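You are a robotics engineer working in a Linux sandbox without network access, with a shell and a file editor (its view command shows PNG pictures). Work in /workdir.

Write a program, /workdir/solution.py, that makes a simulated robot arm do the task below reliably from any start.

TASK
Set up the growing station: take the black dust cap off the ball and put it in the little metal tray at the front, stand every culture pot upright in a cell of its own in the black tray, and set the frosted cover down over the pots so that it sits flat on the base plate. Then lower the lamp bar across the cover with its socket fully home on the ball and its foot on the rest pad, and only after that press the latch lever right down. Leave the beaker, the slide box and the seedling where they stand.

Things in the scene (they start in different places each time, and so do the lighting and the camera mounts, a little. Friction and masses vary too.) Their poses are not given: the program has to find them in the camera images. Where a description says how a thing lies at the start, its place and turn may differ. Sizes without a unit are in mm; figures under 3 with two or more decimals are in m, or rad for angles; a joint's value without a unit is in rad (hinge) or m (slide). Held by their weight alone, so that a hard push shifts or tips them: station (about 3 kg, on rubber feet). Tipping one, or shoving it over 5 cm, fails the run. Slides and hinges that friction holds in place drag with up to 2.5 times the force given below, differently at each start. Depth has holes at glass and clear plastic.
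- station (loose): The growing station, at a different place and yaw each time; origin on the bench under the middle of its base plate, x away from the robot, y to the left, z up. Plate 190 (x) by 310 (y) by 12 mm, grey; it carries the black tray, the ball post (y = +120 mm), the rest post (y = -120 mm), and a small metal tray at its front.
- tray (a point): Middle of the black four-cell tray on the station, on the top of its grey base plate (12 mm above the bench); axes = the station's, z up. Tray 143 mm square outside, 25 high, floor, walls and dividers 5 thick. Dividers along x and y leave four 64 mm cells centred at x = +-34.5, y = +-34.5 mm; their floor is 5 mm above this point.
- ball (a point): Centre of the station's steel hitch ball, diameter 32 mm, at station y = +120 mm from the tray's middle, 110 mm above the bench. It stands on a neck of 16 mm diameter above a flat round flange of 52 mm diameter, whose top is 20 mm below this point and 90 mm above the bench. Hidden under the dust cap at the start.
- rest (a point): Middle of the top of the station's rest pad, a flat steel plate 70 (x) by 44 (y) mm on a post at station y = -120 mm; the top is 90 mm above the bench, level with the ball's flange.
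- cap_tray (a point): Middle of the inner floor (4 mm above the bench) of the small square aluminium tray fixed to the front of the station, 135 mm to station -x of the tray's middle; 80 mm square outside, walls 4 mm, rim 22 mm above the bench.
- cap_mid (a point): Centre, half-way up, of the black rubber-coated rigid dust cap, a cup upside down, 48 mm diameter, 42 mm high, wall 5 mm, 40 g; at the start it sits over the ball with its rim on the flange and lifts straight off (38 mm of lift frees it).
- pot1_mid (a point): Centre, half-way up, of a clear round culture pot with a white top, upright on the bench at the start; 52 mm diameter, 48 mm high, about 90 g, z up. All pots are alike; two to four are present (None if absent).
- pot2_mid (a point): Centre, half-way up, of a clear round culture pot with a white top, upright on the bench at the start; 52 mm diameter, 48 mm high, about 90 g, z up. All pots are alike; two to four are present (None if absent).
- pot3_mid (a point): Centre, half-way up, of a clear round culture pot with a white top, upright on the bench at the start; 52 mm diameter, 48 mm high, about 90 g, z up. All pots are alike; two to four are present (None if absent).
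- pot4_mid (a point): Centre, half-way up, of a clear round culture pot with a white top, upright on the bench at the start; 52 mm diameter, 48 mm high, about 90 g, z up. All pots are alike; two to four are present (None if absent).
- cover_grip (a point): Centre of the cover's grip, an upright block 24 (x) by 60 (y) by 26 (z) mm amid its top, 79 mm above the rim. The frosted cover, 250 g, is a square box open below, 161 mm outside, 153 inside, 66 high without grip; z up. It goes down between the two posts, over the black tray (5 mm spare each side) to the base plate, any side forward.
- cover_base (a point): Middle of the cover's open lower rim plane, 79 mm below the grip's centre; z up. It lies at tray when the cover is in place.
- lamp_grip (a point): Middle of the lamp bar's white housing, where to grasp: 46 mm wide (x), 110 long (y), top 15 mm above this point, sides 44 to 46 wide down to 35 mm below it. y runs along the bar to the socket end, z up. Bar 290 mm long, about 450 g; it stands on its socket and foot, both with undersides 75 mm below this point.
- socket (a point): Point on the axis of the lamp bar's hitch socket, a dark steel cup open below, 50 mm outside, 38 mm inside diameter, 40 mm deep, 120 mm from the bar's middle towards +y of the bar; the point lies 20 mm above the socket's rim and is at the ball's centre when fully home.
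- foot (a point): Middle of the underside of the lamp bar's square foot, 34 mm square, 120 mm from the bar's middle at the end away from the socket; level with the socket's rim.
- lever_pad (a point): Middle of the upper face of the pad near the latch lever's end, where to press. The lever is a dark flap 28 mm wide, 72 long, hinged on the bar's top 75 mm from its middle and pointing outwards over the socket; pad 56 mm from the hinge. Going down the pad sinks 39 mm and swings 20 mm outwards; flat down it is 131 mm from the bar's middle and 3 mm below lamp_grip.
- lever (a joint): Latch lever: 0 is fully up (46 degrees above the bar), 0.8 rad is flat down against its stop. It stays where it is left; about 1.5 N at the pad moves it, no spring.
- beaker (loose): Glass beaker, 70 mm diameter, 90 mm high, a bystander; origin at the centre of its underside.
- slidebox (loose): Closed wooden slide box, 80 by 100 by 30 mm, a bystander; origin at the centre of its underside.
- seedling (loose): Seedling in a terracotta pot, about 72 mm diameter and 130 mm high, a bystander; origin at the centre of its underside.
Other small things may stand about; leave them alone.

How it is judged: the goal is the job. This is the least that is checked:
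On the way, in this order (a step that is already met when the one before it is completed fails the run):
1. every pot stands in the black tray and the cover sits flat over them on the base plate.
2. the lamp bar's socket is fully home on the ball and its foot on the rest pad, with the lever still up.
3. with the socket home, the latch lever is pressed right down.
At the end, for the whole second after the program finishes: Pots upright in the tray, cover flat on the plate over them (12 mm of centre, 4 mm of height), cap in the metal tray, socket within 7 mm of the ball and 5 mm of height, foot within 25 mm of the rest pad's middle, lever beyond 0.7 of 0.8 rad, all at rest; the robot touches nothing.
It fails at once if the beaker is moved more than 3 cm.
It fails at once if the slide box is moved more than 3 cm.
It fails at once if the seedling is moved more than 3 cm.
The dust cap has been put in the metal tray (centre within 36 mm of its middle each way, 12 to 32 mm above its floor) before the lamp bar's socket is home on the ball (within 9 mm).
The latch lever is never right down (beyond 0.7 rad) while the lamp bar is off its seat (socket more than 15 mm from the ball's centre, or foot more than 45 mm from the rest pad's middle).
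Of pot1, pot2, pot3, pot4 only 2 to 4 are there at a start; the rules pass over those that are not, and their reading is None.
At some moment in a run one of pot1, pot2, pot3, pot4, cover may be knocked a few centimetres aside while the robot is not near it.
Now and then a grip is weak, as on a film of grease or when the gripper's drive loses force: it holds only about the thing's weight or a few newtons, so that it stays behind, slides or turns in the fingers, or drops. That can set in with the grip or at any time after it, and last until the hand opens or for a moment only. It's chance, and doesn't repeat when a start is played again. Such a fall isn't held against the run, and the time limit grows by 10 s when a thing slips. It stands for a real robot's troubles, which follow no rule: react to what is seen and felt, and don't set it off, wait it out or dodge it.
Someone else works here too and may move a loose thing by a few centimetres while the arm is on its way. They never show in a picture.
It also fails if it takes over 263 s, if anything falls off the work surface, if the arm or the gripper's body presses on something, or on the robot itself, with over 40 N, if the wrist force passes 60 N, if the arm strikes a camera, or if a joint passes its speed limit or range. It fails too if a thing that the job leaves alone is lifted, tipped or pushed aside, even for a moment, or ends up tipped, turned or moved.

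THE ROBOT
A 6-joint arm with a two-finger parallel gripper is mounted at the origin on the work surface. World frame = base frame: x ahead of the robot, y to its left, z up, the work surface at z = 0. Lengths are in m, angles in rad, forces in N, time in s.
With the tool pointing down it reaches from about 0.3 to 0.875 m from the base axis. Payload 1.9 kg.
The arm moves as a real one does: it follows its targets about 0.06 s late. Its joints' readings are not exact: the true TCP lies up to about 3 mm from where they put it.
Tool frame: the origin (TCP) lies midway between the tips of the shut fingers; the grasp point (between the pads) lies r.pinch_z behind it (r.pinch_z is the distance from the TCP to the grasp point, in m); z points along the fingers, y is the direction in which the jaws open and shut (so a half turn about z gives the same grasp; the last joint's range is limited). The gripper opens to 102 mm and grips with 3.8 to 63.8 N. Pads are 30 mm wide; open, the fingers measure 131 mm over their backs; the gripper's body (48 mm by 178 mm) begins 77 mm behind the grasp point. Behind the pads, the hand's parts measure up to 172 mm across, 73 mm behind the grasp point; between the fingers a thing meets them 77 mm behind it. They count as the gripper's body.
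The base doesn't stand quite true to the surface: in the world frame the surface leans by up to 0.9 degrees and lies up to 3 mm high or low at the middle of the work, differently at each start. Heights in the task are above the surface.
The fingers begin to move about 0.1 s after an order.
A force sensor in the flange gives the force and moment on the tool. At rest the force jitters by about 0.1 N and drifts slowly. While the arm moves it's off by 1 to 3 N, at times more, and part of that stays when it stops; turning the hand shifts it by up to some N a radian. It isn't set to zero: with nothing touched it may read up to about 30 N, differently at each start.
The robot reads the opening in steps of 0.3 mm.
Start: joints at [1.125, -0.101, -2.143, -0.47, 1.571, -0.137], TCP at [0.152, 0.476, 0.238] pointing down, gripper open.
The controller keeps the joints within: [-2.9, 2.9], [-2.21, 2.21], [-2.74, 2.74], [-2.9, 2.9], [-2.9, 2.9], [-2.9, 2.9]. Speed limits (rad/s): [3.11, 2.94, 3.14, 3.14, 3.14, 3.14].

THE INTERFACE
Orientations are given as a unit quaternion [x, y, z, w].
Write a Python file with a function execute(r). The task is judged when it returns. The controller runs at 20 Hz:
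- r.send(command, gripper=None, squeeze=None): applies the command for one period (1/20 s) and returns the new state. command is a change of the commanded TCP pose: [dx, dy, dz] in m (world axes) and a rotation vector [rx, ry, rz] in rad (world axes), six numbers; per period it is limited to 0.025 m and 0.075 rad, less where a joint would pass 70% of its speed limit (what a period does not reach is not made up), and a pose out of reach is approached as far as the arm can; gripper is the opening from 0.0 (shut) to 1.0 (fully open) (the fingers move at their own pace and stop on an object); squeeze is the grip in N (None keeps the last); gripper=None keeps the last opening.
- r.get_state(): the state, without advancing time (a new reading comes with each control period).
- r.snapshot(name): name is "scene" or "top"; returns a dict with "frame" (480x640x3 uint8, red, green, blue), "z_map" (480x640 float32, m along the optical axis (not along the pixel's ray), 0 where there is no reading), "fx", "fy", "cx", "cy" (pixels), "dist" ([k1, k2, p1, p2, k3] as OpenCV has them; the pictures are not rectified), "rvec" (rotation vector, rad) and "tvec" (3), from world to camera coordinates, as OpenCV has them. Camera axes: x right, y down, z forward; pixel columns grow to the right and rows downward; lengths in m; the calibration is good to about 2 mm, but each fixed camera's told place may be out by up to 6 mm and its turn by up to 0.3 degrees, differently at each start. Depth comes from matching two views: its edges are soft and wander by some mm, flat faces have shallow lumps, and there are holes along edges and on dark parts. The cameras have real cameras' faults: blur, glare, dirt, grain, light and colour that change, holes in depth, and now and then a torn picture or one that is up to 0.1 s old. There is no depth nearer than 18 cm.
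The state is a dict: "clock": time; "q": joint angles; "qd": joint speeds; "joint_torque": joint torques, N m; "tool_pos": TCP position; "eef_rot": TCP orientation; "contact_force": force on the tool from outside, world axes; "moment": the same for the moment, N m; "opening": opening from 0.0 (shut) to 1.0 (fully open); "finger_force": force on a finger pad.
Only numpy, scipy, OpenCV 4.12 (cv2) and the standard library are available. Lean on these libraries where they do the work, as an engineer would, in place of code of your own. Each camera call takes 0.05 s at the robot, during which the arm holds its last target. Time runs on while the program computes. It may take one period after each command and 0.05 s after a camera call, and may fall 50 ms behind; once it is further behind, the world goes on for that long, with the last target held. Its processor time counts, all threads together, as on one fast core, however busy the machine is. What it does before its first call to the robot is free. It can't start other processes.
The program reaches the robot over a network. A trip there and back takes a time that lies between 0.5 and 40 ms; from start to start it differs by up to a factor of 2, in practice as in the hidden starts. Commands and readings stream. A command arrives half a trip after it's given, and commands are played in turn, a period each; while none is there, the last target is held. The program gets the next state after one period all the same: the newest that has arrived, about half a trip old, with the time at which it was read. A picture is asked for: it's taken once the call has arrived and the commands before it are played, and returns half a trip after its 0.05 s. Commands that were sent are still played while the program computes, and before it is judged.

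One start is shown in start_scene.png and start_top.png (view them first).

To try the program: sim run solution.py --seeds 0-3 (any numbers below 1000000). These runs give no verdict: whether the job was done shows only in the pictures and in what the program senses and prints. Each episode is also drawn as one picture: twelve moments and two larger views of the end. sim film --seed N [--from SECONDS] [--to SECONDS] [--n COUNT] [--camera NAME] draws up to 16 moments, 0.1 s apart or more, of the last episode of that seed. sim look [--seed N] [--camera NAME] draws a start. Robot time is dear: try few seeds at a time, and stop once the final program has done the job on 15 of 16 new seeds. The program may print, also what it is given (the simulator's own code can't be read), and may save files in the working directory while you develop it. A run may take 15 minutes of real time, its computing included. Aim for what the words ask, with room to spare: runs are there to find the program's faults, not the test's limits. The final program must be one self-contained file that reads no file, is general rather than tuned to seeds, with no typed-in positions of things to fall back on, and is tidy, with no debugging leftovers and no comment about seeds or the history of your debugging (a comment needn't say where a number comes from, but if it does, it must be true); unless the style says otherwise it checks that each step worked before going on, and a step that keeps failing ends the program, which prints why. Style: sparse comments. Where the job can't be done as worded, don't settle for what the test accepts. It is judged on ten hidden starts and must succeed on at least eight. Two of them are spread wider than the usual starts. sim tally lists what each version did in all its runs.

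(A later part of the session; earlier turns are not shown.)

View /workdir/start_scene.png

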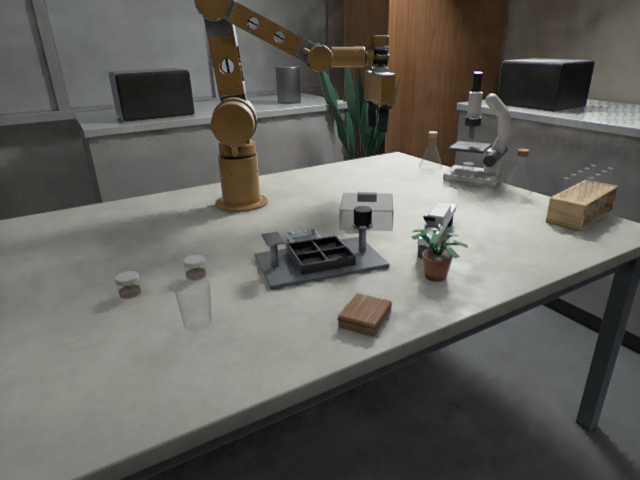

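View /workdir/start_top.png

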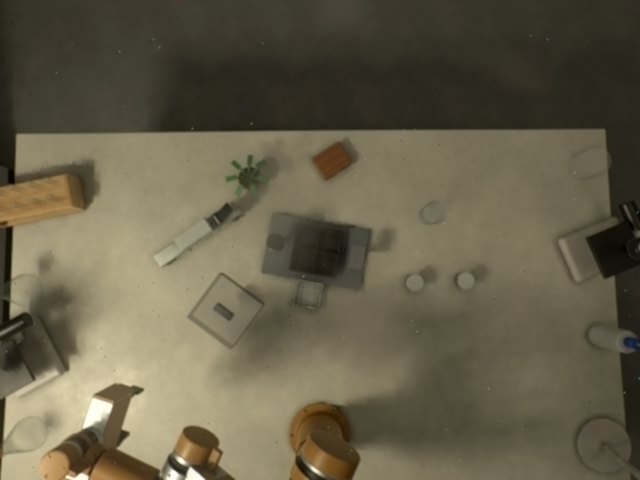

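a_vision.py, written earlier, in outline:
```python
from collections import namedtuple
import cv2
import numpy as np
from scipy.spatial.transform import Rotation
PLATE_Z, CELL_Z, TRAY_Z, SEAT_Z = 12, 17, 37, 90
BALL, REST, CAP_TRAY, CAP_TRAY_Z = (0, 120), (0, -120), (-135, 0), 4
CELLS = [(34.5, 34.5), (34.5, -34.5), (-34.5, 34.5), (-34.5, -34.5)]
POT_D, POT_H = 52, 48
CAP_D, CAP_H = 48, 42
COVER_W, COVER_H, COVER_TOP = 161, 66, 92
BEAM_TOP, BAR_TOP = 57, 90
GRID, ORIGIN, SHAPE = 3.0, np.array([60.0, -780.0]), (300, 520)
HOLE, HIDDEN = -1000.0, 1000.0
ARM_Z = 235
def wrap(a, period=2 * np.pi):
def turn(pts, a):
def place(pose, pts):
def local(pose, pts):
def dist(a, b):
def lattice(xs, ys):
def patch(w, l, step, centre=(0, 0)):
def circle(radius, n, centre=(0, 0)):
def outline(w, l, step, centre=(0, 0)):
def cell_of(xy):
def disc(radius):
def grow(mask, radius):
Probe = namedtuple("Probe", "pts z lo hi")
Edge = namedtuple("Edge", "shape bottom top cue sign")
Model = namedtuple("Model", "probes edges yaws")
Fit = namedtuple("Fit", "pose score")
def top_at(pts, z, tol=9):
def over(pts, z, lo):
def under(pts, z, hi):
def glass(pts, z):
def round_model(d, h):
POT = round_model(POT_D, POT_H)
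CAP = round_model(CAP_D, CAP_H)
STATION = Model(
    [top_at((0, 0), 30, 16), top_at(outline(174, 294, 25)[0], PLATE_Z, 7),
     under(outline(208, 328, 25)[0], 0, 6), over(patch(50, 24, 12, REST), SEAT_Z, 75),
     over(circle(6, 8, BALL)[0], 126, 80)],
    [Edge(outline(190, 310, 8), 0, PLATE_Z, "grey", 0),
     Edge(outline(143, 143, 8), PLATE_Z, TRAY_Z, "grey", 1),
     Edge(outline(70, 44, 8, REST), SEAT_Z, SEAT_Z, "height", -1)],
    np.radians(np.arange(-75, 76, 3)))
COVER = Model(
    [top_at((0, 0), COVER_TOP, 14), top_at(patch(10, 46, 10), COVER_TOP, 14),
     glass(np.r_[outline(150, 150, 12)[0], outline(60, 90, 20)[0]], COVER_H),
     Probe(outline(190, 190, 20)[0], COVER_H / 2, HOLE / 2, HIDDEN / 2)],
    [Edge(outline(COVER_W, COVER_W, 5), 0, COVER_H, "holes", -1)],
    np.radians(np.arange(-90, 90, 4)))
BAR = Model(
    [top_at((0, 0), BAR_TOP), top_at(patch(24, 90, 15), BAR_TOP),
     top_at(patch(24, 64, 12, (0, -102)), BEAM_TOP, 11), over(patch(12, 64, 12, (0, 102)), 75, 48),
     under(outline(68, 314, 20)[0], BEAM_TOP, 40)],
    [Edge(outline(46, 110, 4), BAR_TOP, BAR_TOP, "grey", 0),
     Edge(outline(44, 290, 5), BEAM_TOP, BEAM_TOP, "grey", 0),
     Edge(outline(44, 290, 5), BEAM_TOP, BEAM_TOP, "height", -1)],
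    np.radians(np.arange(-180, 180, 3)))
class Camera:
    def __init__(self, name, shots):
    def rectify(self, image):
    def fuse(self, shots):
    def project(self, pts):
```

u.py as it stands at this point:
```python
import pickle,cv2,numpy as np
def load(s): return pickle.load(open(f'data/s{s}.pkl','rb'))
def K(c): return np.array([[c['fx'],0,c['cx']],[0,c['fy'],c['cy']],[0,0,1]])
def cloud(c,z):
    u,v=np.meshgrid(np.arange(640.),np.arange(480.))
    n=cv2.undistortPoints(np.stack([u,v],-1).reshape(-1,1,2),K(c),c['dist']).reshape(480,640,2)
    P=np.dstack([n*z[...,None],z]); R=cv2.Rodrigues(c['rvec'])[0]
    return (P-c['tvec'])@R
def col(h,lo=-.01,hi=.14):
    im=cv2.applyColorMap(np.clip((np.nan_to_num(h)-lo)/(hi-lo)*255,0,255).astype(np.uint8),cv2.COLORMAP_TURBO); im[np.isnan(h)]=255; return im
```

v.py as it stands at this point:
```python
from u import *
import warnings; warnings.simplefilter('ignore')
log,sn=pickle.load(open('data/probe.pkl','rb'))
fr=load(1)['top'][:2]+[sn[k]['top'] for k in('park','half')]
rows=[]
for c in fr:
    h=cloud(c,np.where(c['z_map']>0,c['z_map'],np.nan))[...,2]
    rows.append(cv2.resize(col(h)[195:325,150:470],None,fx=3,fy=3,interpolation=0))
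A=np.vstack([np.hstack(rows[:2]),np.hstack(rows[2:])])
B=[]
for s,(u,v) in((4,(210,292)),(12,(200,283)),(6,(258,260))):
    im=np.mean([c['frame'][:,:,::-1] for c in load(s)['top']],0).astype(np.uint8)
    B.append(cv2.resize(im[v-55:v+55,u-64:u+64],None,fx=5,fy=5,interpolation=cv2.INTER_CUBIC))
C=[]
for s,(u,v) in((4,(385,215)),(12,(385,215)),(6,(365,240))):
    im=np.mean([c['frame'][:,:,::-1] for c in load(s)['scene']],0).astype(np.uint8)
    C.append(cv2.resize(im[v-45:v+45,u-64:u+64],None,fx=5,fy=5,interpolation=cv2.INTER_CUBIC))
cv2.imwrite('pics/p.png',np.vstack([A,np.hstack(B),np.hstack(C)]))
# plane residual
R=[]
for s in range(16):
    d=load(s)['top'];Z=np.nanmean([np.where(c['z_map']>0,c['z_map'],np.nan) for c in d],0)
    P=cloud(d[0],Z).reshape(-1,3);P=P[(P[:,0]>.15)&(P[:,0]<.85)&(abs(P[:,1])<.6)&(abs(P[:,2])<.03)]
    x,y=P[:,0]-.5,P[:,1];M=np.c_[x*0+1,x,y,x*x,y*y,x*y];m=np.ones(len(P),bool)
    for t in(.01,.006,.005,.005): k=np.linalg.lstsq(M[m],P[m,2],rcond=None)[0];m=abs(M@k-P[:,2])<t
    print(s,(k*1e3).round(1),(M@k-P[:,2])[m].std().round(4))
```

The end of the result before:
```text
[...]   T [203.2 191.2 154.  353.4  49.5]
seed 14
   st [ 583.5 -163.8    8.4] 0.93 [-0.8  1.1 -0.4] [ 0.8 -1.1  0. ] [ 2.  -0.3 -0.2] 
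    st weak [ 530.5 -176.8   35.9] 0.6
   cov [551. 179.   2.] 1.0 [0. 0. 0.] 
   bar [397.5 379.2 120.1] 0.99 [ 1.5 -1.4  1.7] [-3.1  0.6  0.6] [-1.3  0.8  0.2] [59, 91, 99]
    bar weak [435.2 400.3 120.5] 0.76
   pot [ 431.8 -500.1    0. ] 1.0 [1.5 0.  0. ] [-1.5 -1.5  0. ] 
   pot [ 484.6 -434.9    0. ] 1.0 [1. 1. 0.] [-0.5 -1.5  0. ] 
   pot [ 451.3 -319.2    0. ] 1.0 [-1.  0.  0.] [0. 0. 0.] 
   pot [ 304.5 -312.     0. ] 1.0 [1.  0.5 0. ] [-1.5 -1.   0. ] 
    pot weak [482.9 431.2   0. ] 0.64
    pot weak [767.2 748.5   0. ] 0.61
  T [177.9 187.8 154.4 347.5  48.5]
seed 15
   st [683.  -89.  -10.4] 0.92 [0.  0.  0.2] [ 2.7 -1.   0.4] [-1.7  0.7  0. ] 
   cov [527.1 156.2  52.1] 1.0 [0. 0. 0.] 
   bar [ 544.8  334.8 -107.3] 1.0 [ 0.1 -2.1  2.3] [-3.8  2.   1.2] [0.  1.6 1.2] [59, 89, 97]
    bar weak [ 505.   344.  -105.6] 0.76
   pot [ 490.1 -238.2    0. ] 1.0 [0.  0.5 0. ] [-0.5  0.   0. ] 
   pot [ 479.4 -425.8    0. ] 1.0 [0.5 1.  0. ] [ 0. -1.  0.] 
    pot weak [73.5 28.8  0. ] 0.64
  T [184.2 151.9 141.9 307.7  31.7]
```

```bash
cd /workdir; cat > t2.py <<'E'
from a_vision import *
from u import load
def crop(v,img,pose,z,w,l,S=2.4):
    xs=np.arange(-w/2,w/2,1/S);ys=np.arange(-l/2,l/2,1/S)
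    g=np.stack(np.meshgrid(xs,ys,indexing='ij'),-1)
    P=np.dstack([place(pose,g),np.full(g.shape[:2],z)])
    uv=v.camera.project(P)[0].astype(np.float32)
    o=cv2.remap(img,uv,None,cv2.INTER_CUBIC); o=cv2.normalize(o,None,0,255,cv2.NORM_MINMAX).astype(np.uint8)
    return cv2.cvtColor(o,cv2.COLOR_GRAY2BGR),lambda p:tuple(np.rint([(p[1]+l/2)*S,(p[0]+w/2)*S]).astype(int))
def dr(im,f,shape,c):
    for p in shape[0][::1]: cv2.circle(im,f(p),1,c,-1)
rows=[]
for s in (0,4,7,9,11,13,15):
    d=load(s)['top'];c=Camera('top',d);v=View(c,d[:5]);g=v.cues['grey'][0]
    b=v.find(BAR,.8)
    a,f=crop(v,g,b,90,90,330,2);dr(a,f,outline(46,110,10),(0,0,255))
    a2,f=crop(v,g,b,60,90,330,2);dr(a2,f,outline(44,290,10),(0,0,255))
    ps=[]
    for p in v.find_all(POT,.9)[:2]:
        x,f=crop(v,g,p.pose,48,90,90,2);dr(x,f,circle(26,12),(0,0,255));ps.append(x)
    x,f=crop(v,g,v.find(COVER,.9),92,90,90,2);dr(x,f,outline(24,60,10),(0,0,255));ps.append(x)
    rows.append(np.hstack([a,a2]+ps))
cv2.imwrite('pics/p.png',np.vstack(rows))
np.set_printoptions(precision=1,suppress=True,linewidth=200)
E=[];PR=[]
for s in range(16):
    d=load(s)['top'];c=Camera('top',d);v=View(c,d[:5]);p=v.find(COVER,.9)
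    m=COVER._replace(edges=[Edge(outline(24,60,3),66,92,'grey',1)]);m2=COVER._replace(edges=[Edge(outline(24,60,3),66,92,'holes',1)])
    E.append(np.r_[v.refine(m,p,0,3)[:2]-p[:2],v.refine(m2,p,0,3)[:2]-p[:2]])
    b=v.find(BAR,.8);ys=np.arange(-165,166,5.)
    PR.append([v.height_at(place(b,patch(10,1,3,(0,y))),60 if abs(y)>140 or y<-55 else 90) for y in ys])
print(np.array(E).T, np.mean(E,0)); print(np.c_[ys,np.nanmedian(PR,0)].T.round().astype(int))
E
python3 t2.py
```

View /workdir/pics/p.png

```text
[[ 0.  -0.5 -0.5 -0.5 -1.5 -1.5 -1.  -0.5  0.   0.   0.   0.   1.  -0.5  0.5  0. ]
 [ 0.   0.   0.5 -0.5  1.   0.   0.   0.5  0.  -0.5  1.   1.   0.5  1.5  0.5  0. ]
 [ 0.  -1.  -0.5 -0.5 -0.5 -1.5 -0.5 -0.5  0.  -1.  -0.5  0.   0.5 -0.5  0.5 -0.5]
 [ 0.   0.5  0.5 -1.   1.5  0.  -1.5  0.   0.  -1.5  1.   1.   1.   1.   0.5  0.5]] [-0.3  0.3 -0.4  0.2]
[[-165 -160 -155 -150 -145 -140 -135 -130 -125 -120 -115 -110 -105 -100  -95  -90  -85  -80  -75  -70  -65  -60  -55  -50  -45  -40  -35  -30  -25  -20  -15  -10   -5    0    5   10   15   20   25
    30   35   40   45   50   55   60   65   70   75   80   85   90   95  100  105  110  115  120  125  130  135  140  145  150  155  160  165]
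 [  -1   -2    0    4   14   36   54   59   60   60   60   59   60   59   60   59   59   58   59   60   65   76   77   86   88   89   89   90   90   90   89   90   89   89   90   90   91   90   90
    90   90   89   87   82   71   65   61   62   66   72   78   82   86   91   95   98  103  108  109   97   78   61   46   24    8    1   -1]]
```

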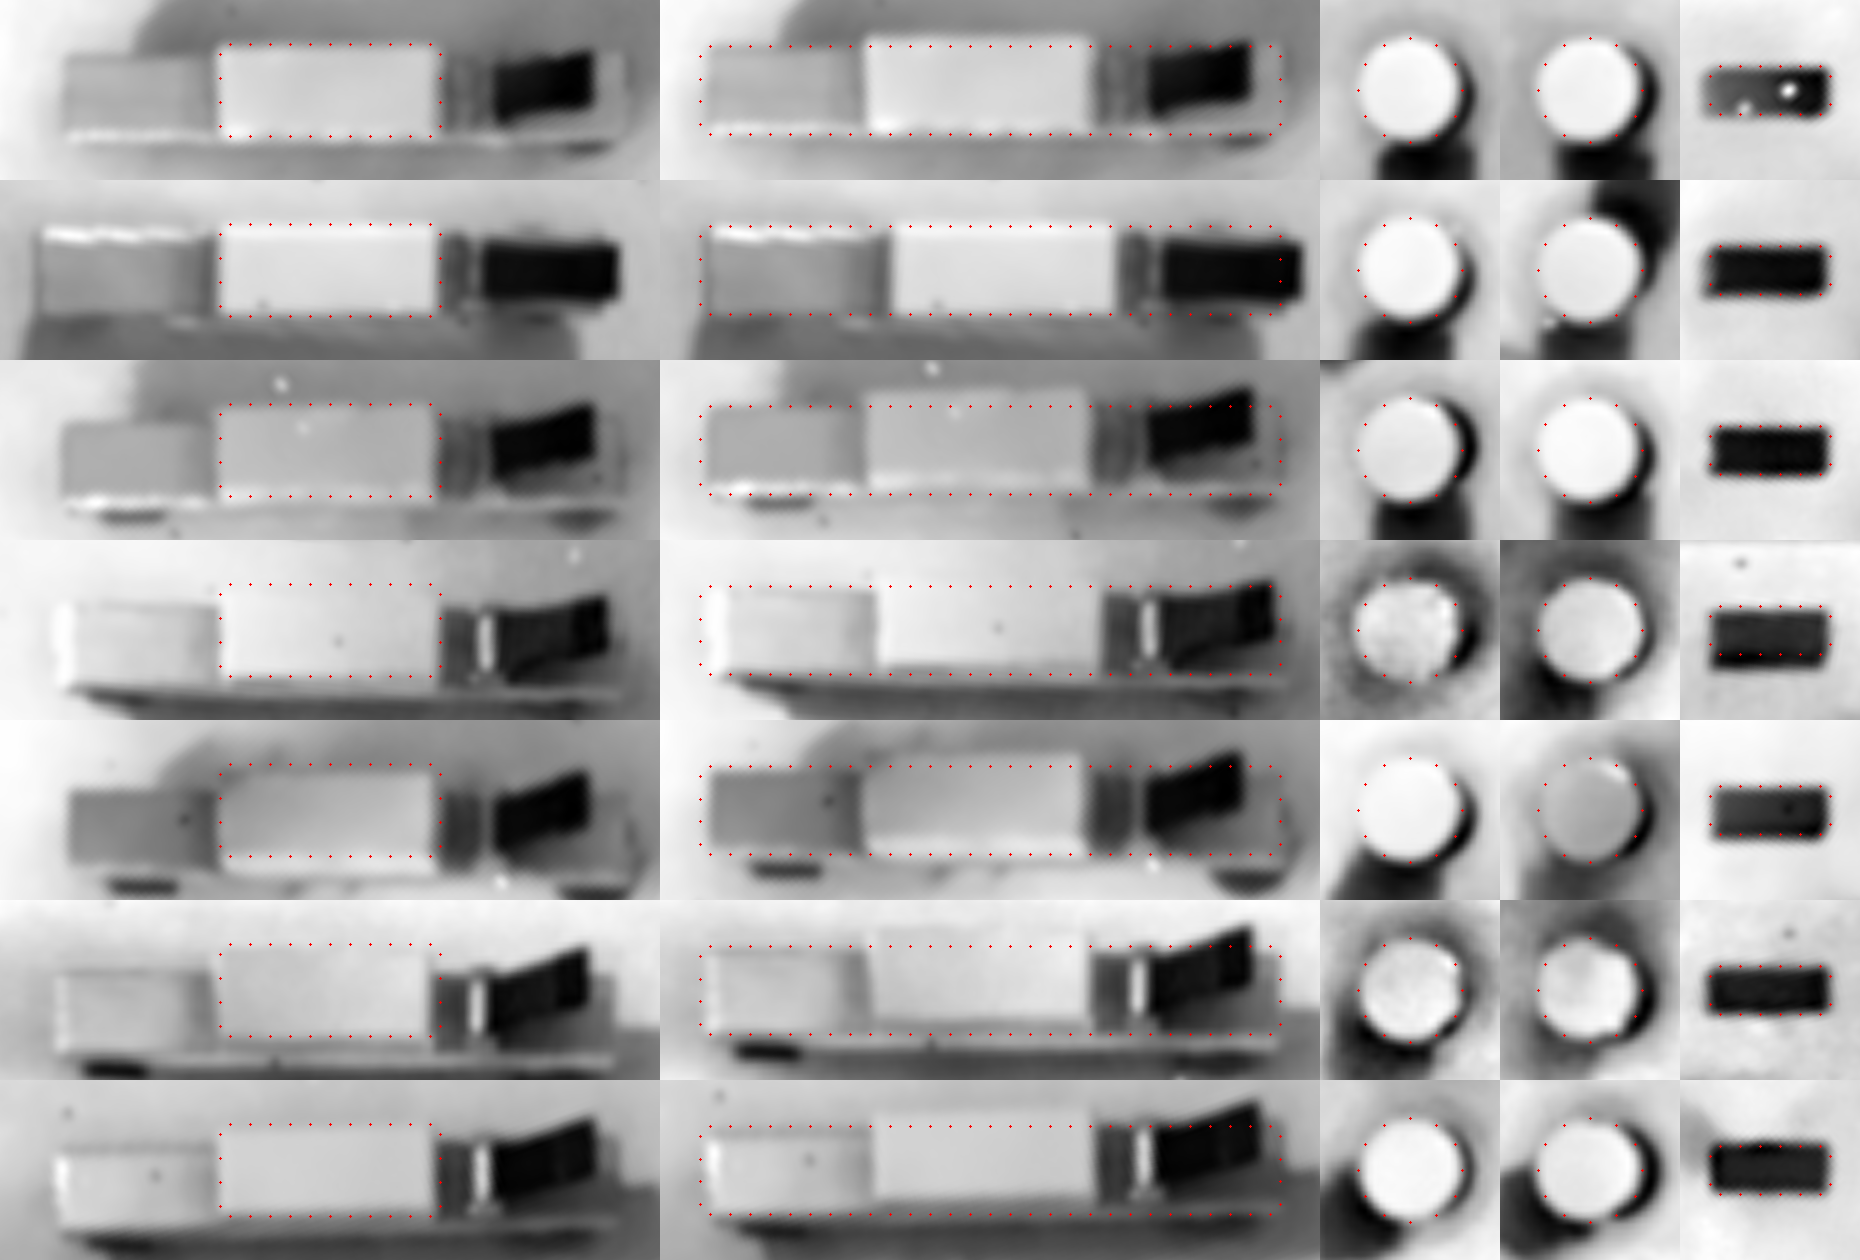

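```bash
cd /workdir; cat > t3.py <<'E'
from a_vision import *
from u import load
np.set_printoptions(precision=1,suppress=True,linewidth=220)
def side(v,pose,p0,n,half,z,cue='grey',sign=0,R=7):
    t=np.arange(-R,R,.1);n=np.array(n,float);tt=np.array([-n[1],n[0]])
    P=place(pose,np.array(p0)+np.linspace(-half,half,15)[:,None,None]*tt+t[None,:,None]*n)
    P=np.dstack([P,np.full(P.shape[:2],z)]);g=cv2.GaussianBlur(np.gradient(v.camera.sample(v.cues[cue][0],P).mean(0))[None],(0,1),10)[0]
    return t[np.argmax(g*sign if sign else abs(g))]
A=[];B=[]
for s in range(16):
    d=load(s)['top'];c=Camera('top',d);v=View(c,d);b=v.find(BAR,.8)
    h=[side(v,b,(0,k*55),(0,k),14,90,sign=-1) for k in(-1,1)];b[:2]=place(b,(0,(h[1]-h[0])/2))
    A.append([sum(h),side(v,b,(0,-145),(0,-1),14,60),side(v,b,(0,145),(0,1),14,60),side(v,b,(0,-145),(0,-1),14,60,'height',-1,10),side(v,b,(0,145),(0,1),14,60,'height',-1,10),side(v,b,(0,122),(0,1),6,122,sign=1),*local(b,c.centre)/1300*10])
    p=v.find(STATION,.8)
    cp=v.refine(Model([],[Edge(circle(24,32),132,132,'grey',1)],[0]),np.r_[place(p,BALL),0],0,4)
    B.append([*(local(p,cp)-BALL)]+[side(v,p,np.array(n)*(95,155),n,70,12,sign=0) for n in((1,0),(-1,0),(0,1),(0,-1))]+[side(v,p,np.array(n)*71.5,n,60,37,sign=1) for n in((1,0),(-1,0),(0,1),(0,-1))]+[*local(p,c.centre)/1300*25])
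for X in A,B: print(np.array(X).T);print(np.median(X,0))
E
python3 t3.py
```

```text
[[ 1.1 -1.9  0.4 -0.4 -0.6 -0.2  0.1 -0.4  0.9 -0.4  0.7 -1.9 -1.1 -4.  -0.5 -2.1]
 [-3.1 -7.  -3.7 -7.  -1.8 -4.8 -7.  -4.5 -1.2 -3.1 -3.5 -7.  -7.  -7.  -3.3 -5.6]
 [ 1.8  6.9  6.9 -7.   6.9  6.9 -0.6  6.9  6.9 -2.6 -4.8  1.5  6.9  4.  -7.   5.7]
 [-7.9 -1.8 -5.7 -6.3 -2.3 -5.  -5.7 -6.  -4.9 -5.4 -4.3 -5.4 -5.5 -8.3 -0.5 -4.3]
 [ 0.1  8.3  4.9  7.4  9.9  5.1  6.4  4.1  3.3  4.2  3.1  7.7  9.9  9.9  3.1  4.4]
 [ 6.9  6.9 -4.8 -7.   6.9  6.9  6.9  6.9  6.9  6.9  6.9  6.9 -7.   6.9  6.9  6.9]
 [ 1.3 -1.3  1.5  2.4  0.1  0.1  1.2  2.4 -0.4  2.2 -2.4  3.   0.2  3.2 -2.9  2.5]
 [ 1.4 -2.2  1.3  1.  -2.6  1.9 -0.6  1.2  1.9  0.1  2.   2.   2.6  0.4  0.7  0.3]]
[-0.4 -4.7  4.8 -5.4  5.   6.9  1.3  1.1]
[[-3.5 -2.4 -4.3 -3.4 -3.8 -2.7 -2.  -3.2 -3.4 -2.2 -1.8 -4.1 -4.3 -2.5 -0.5 -2.7]
 [ 0.6  1.8  1.3 -3.2 -1.3 -0.3 -0.8 -1.7 -0.3 -1.8 -1.6 -0.1  1.4 -2.2  1.4  0.2]
 [-0.1  0.2 -0.4 -3.3 -0.5 -2.  -0.6 -1.5 -2.2  0.2 -1.7 -1.2 -0.6 -0.3  0.1 -0.4]
 [ 1.6  0.5  1.7  0.8  1.2 -0.2  1.  -0.   0.8  1.1  0.3  0.4  0.3  0.2  1.8  0.5]
 [ 1.5  2.9  1.6 -0.1  1.5  0.3  2.9 -0.6  0.4  0.8 -1.8  0.1  2.6  0.8  3.5  0.3]
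 [ 1.   6.9  6.9  0.4  1.5  1.8  2.   0.7  0.7  1.8 -0.2  1.  -2.3  0.1  6.9  2.9]
 [ 1.6  0.4  0.8  0.6 -1.  -0.1  1.6  1.1  1.8  0.1  1.4 -0.  -2.2  0.3  2.1  2.3]
 [-0.4  0.8 -0.8 -0.9 -0.4 -2.  -1.1 -1.9 -1.4 -0.5 -1.8 -1.1  0.1 -0.9  0.8 -1.9]
 [ 6.9 -0.5  0.6 -0.5  0.4 -0.1  2.3  3.3  0.1  0.5 -0.3  0.4  0.4 -0.   0.7 -0.4]
 [-1.1  2.2 -0.6 -0.2 -0.2  0.2  0.7 -0.4 -1.1  1.2 -0.4  0.1  0.4  0.7  0.6  1.7]
 [-2.3 -2.5 -2.4 -1.7 -3.7 -3.1 -2.  -4.  -2.2 -2.9 -1.6 -3.7 -3.9 -2.9 -0.9 -4.1]
 [ 0.9  2.7  3.4 -0.9 -0.4  2.4 -0.1  0.4  1.8  1.   1.   0.6  2.1 -0.5  3.4  1.2]]
[-3.  -0.3 -0.6  0.6  0.8  1.2  0.7 -0.9  0.4  0.1 -2.7  1. ]
```

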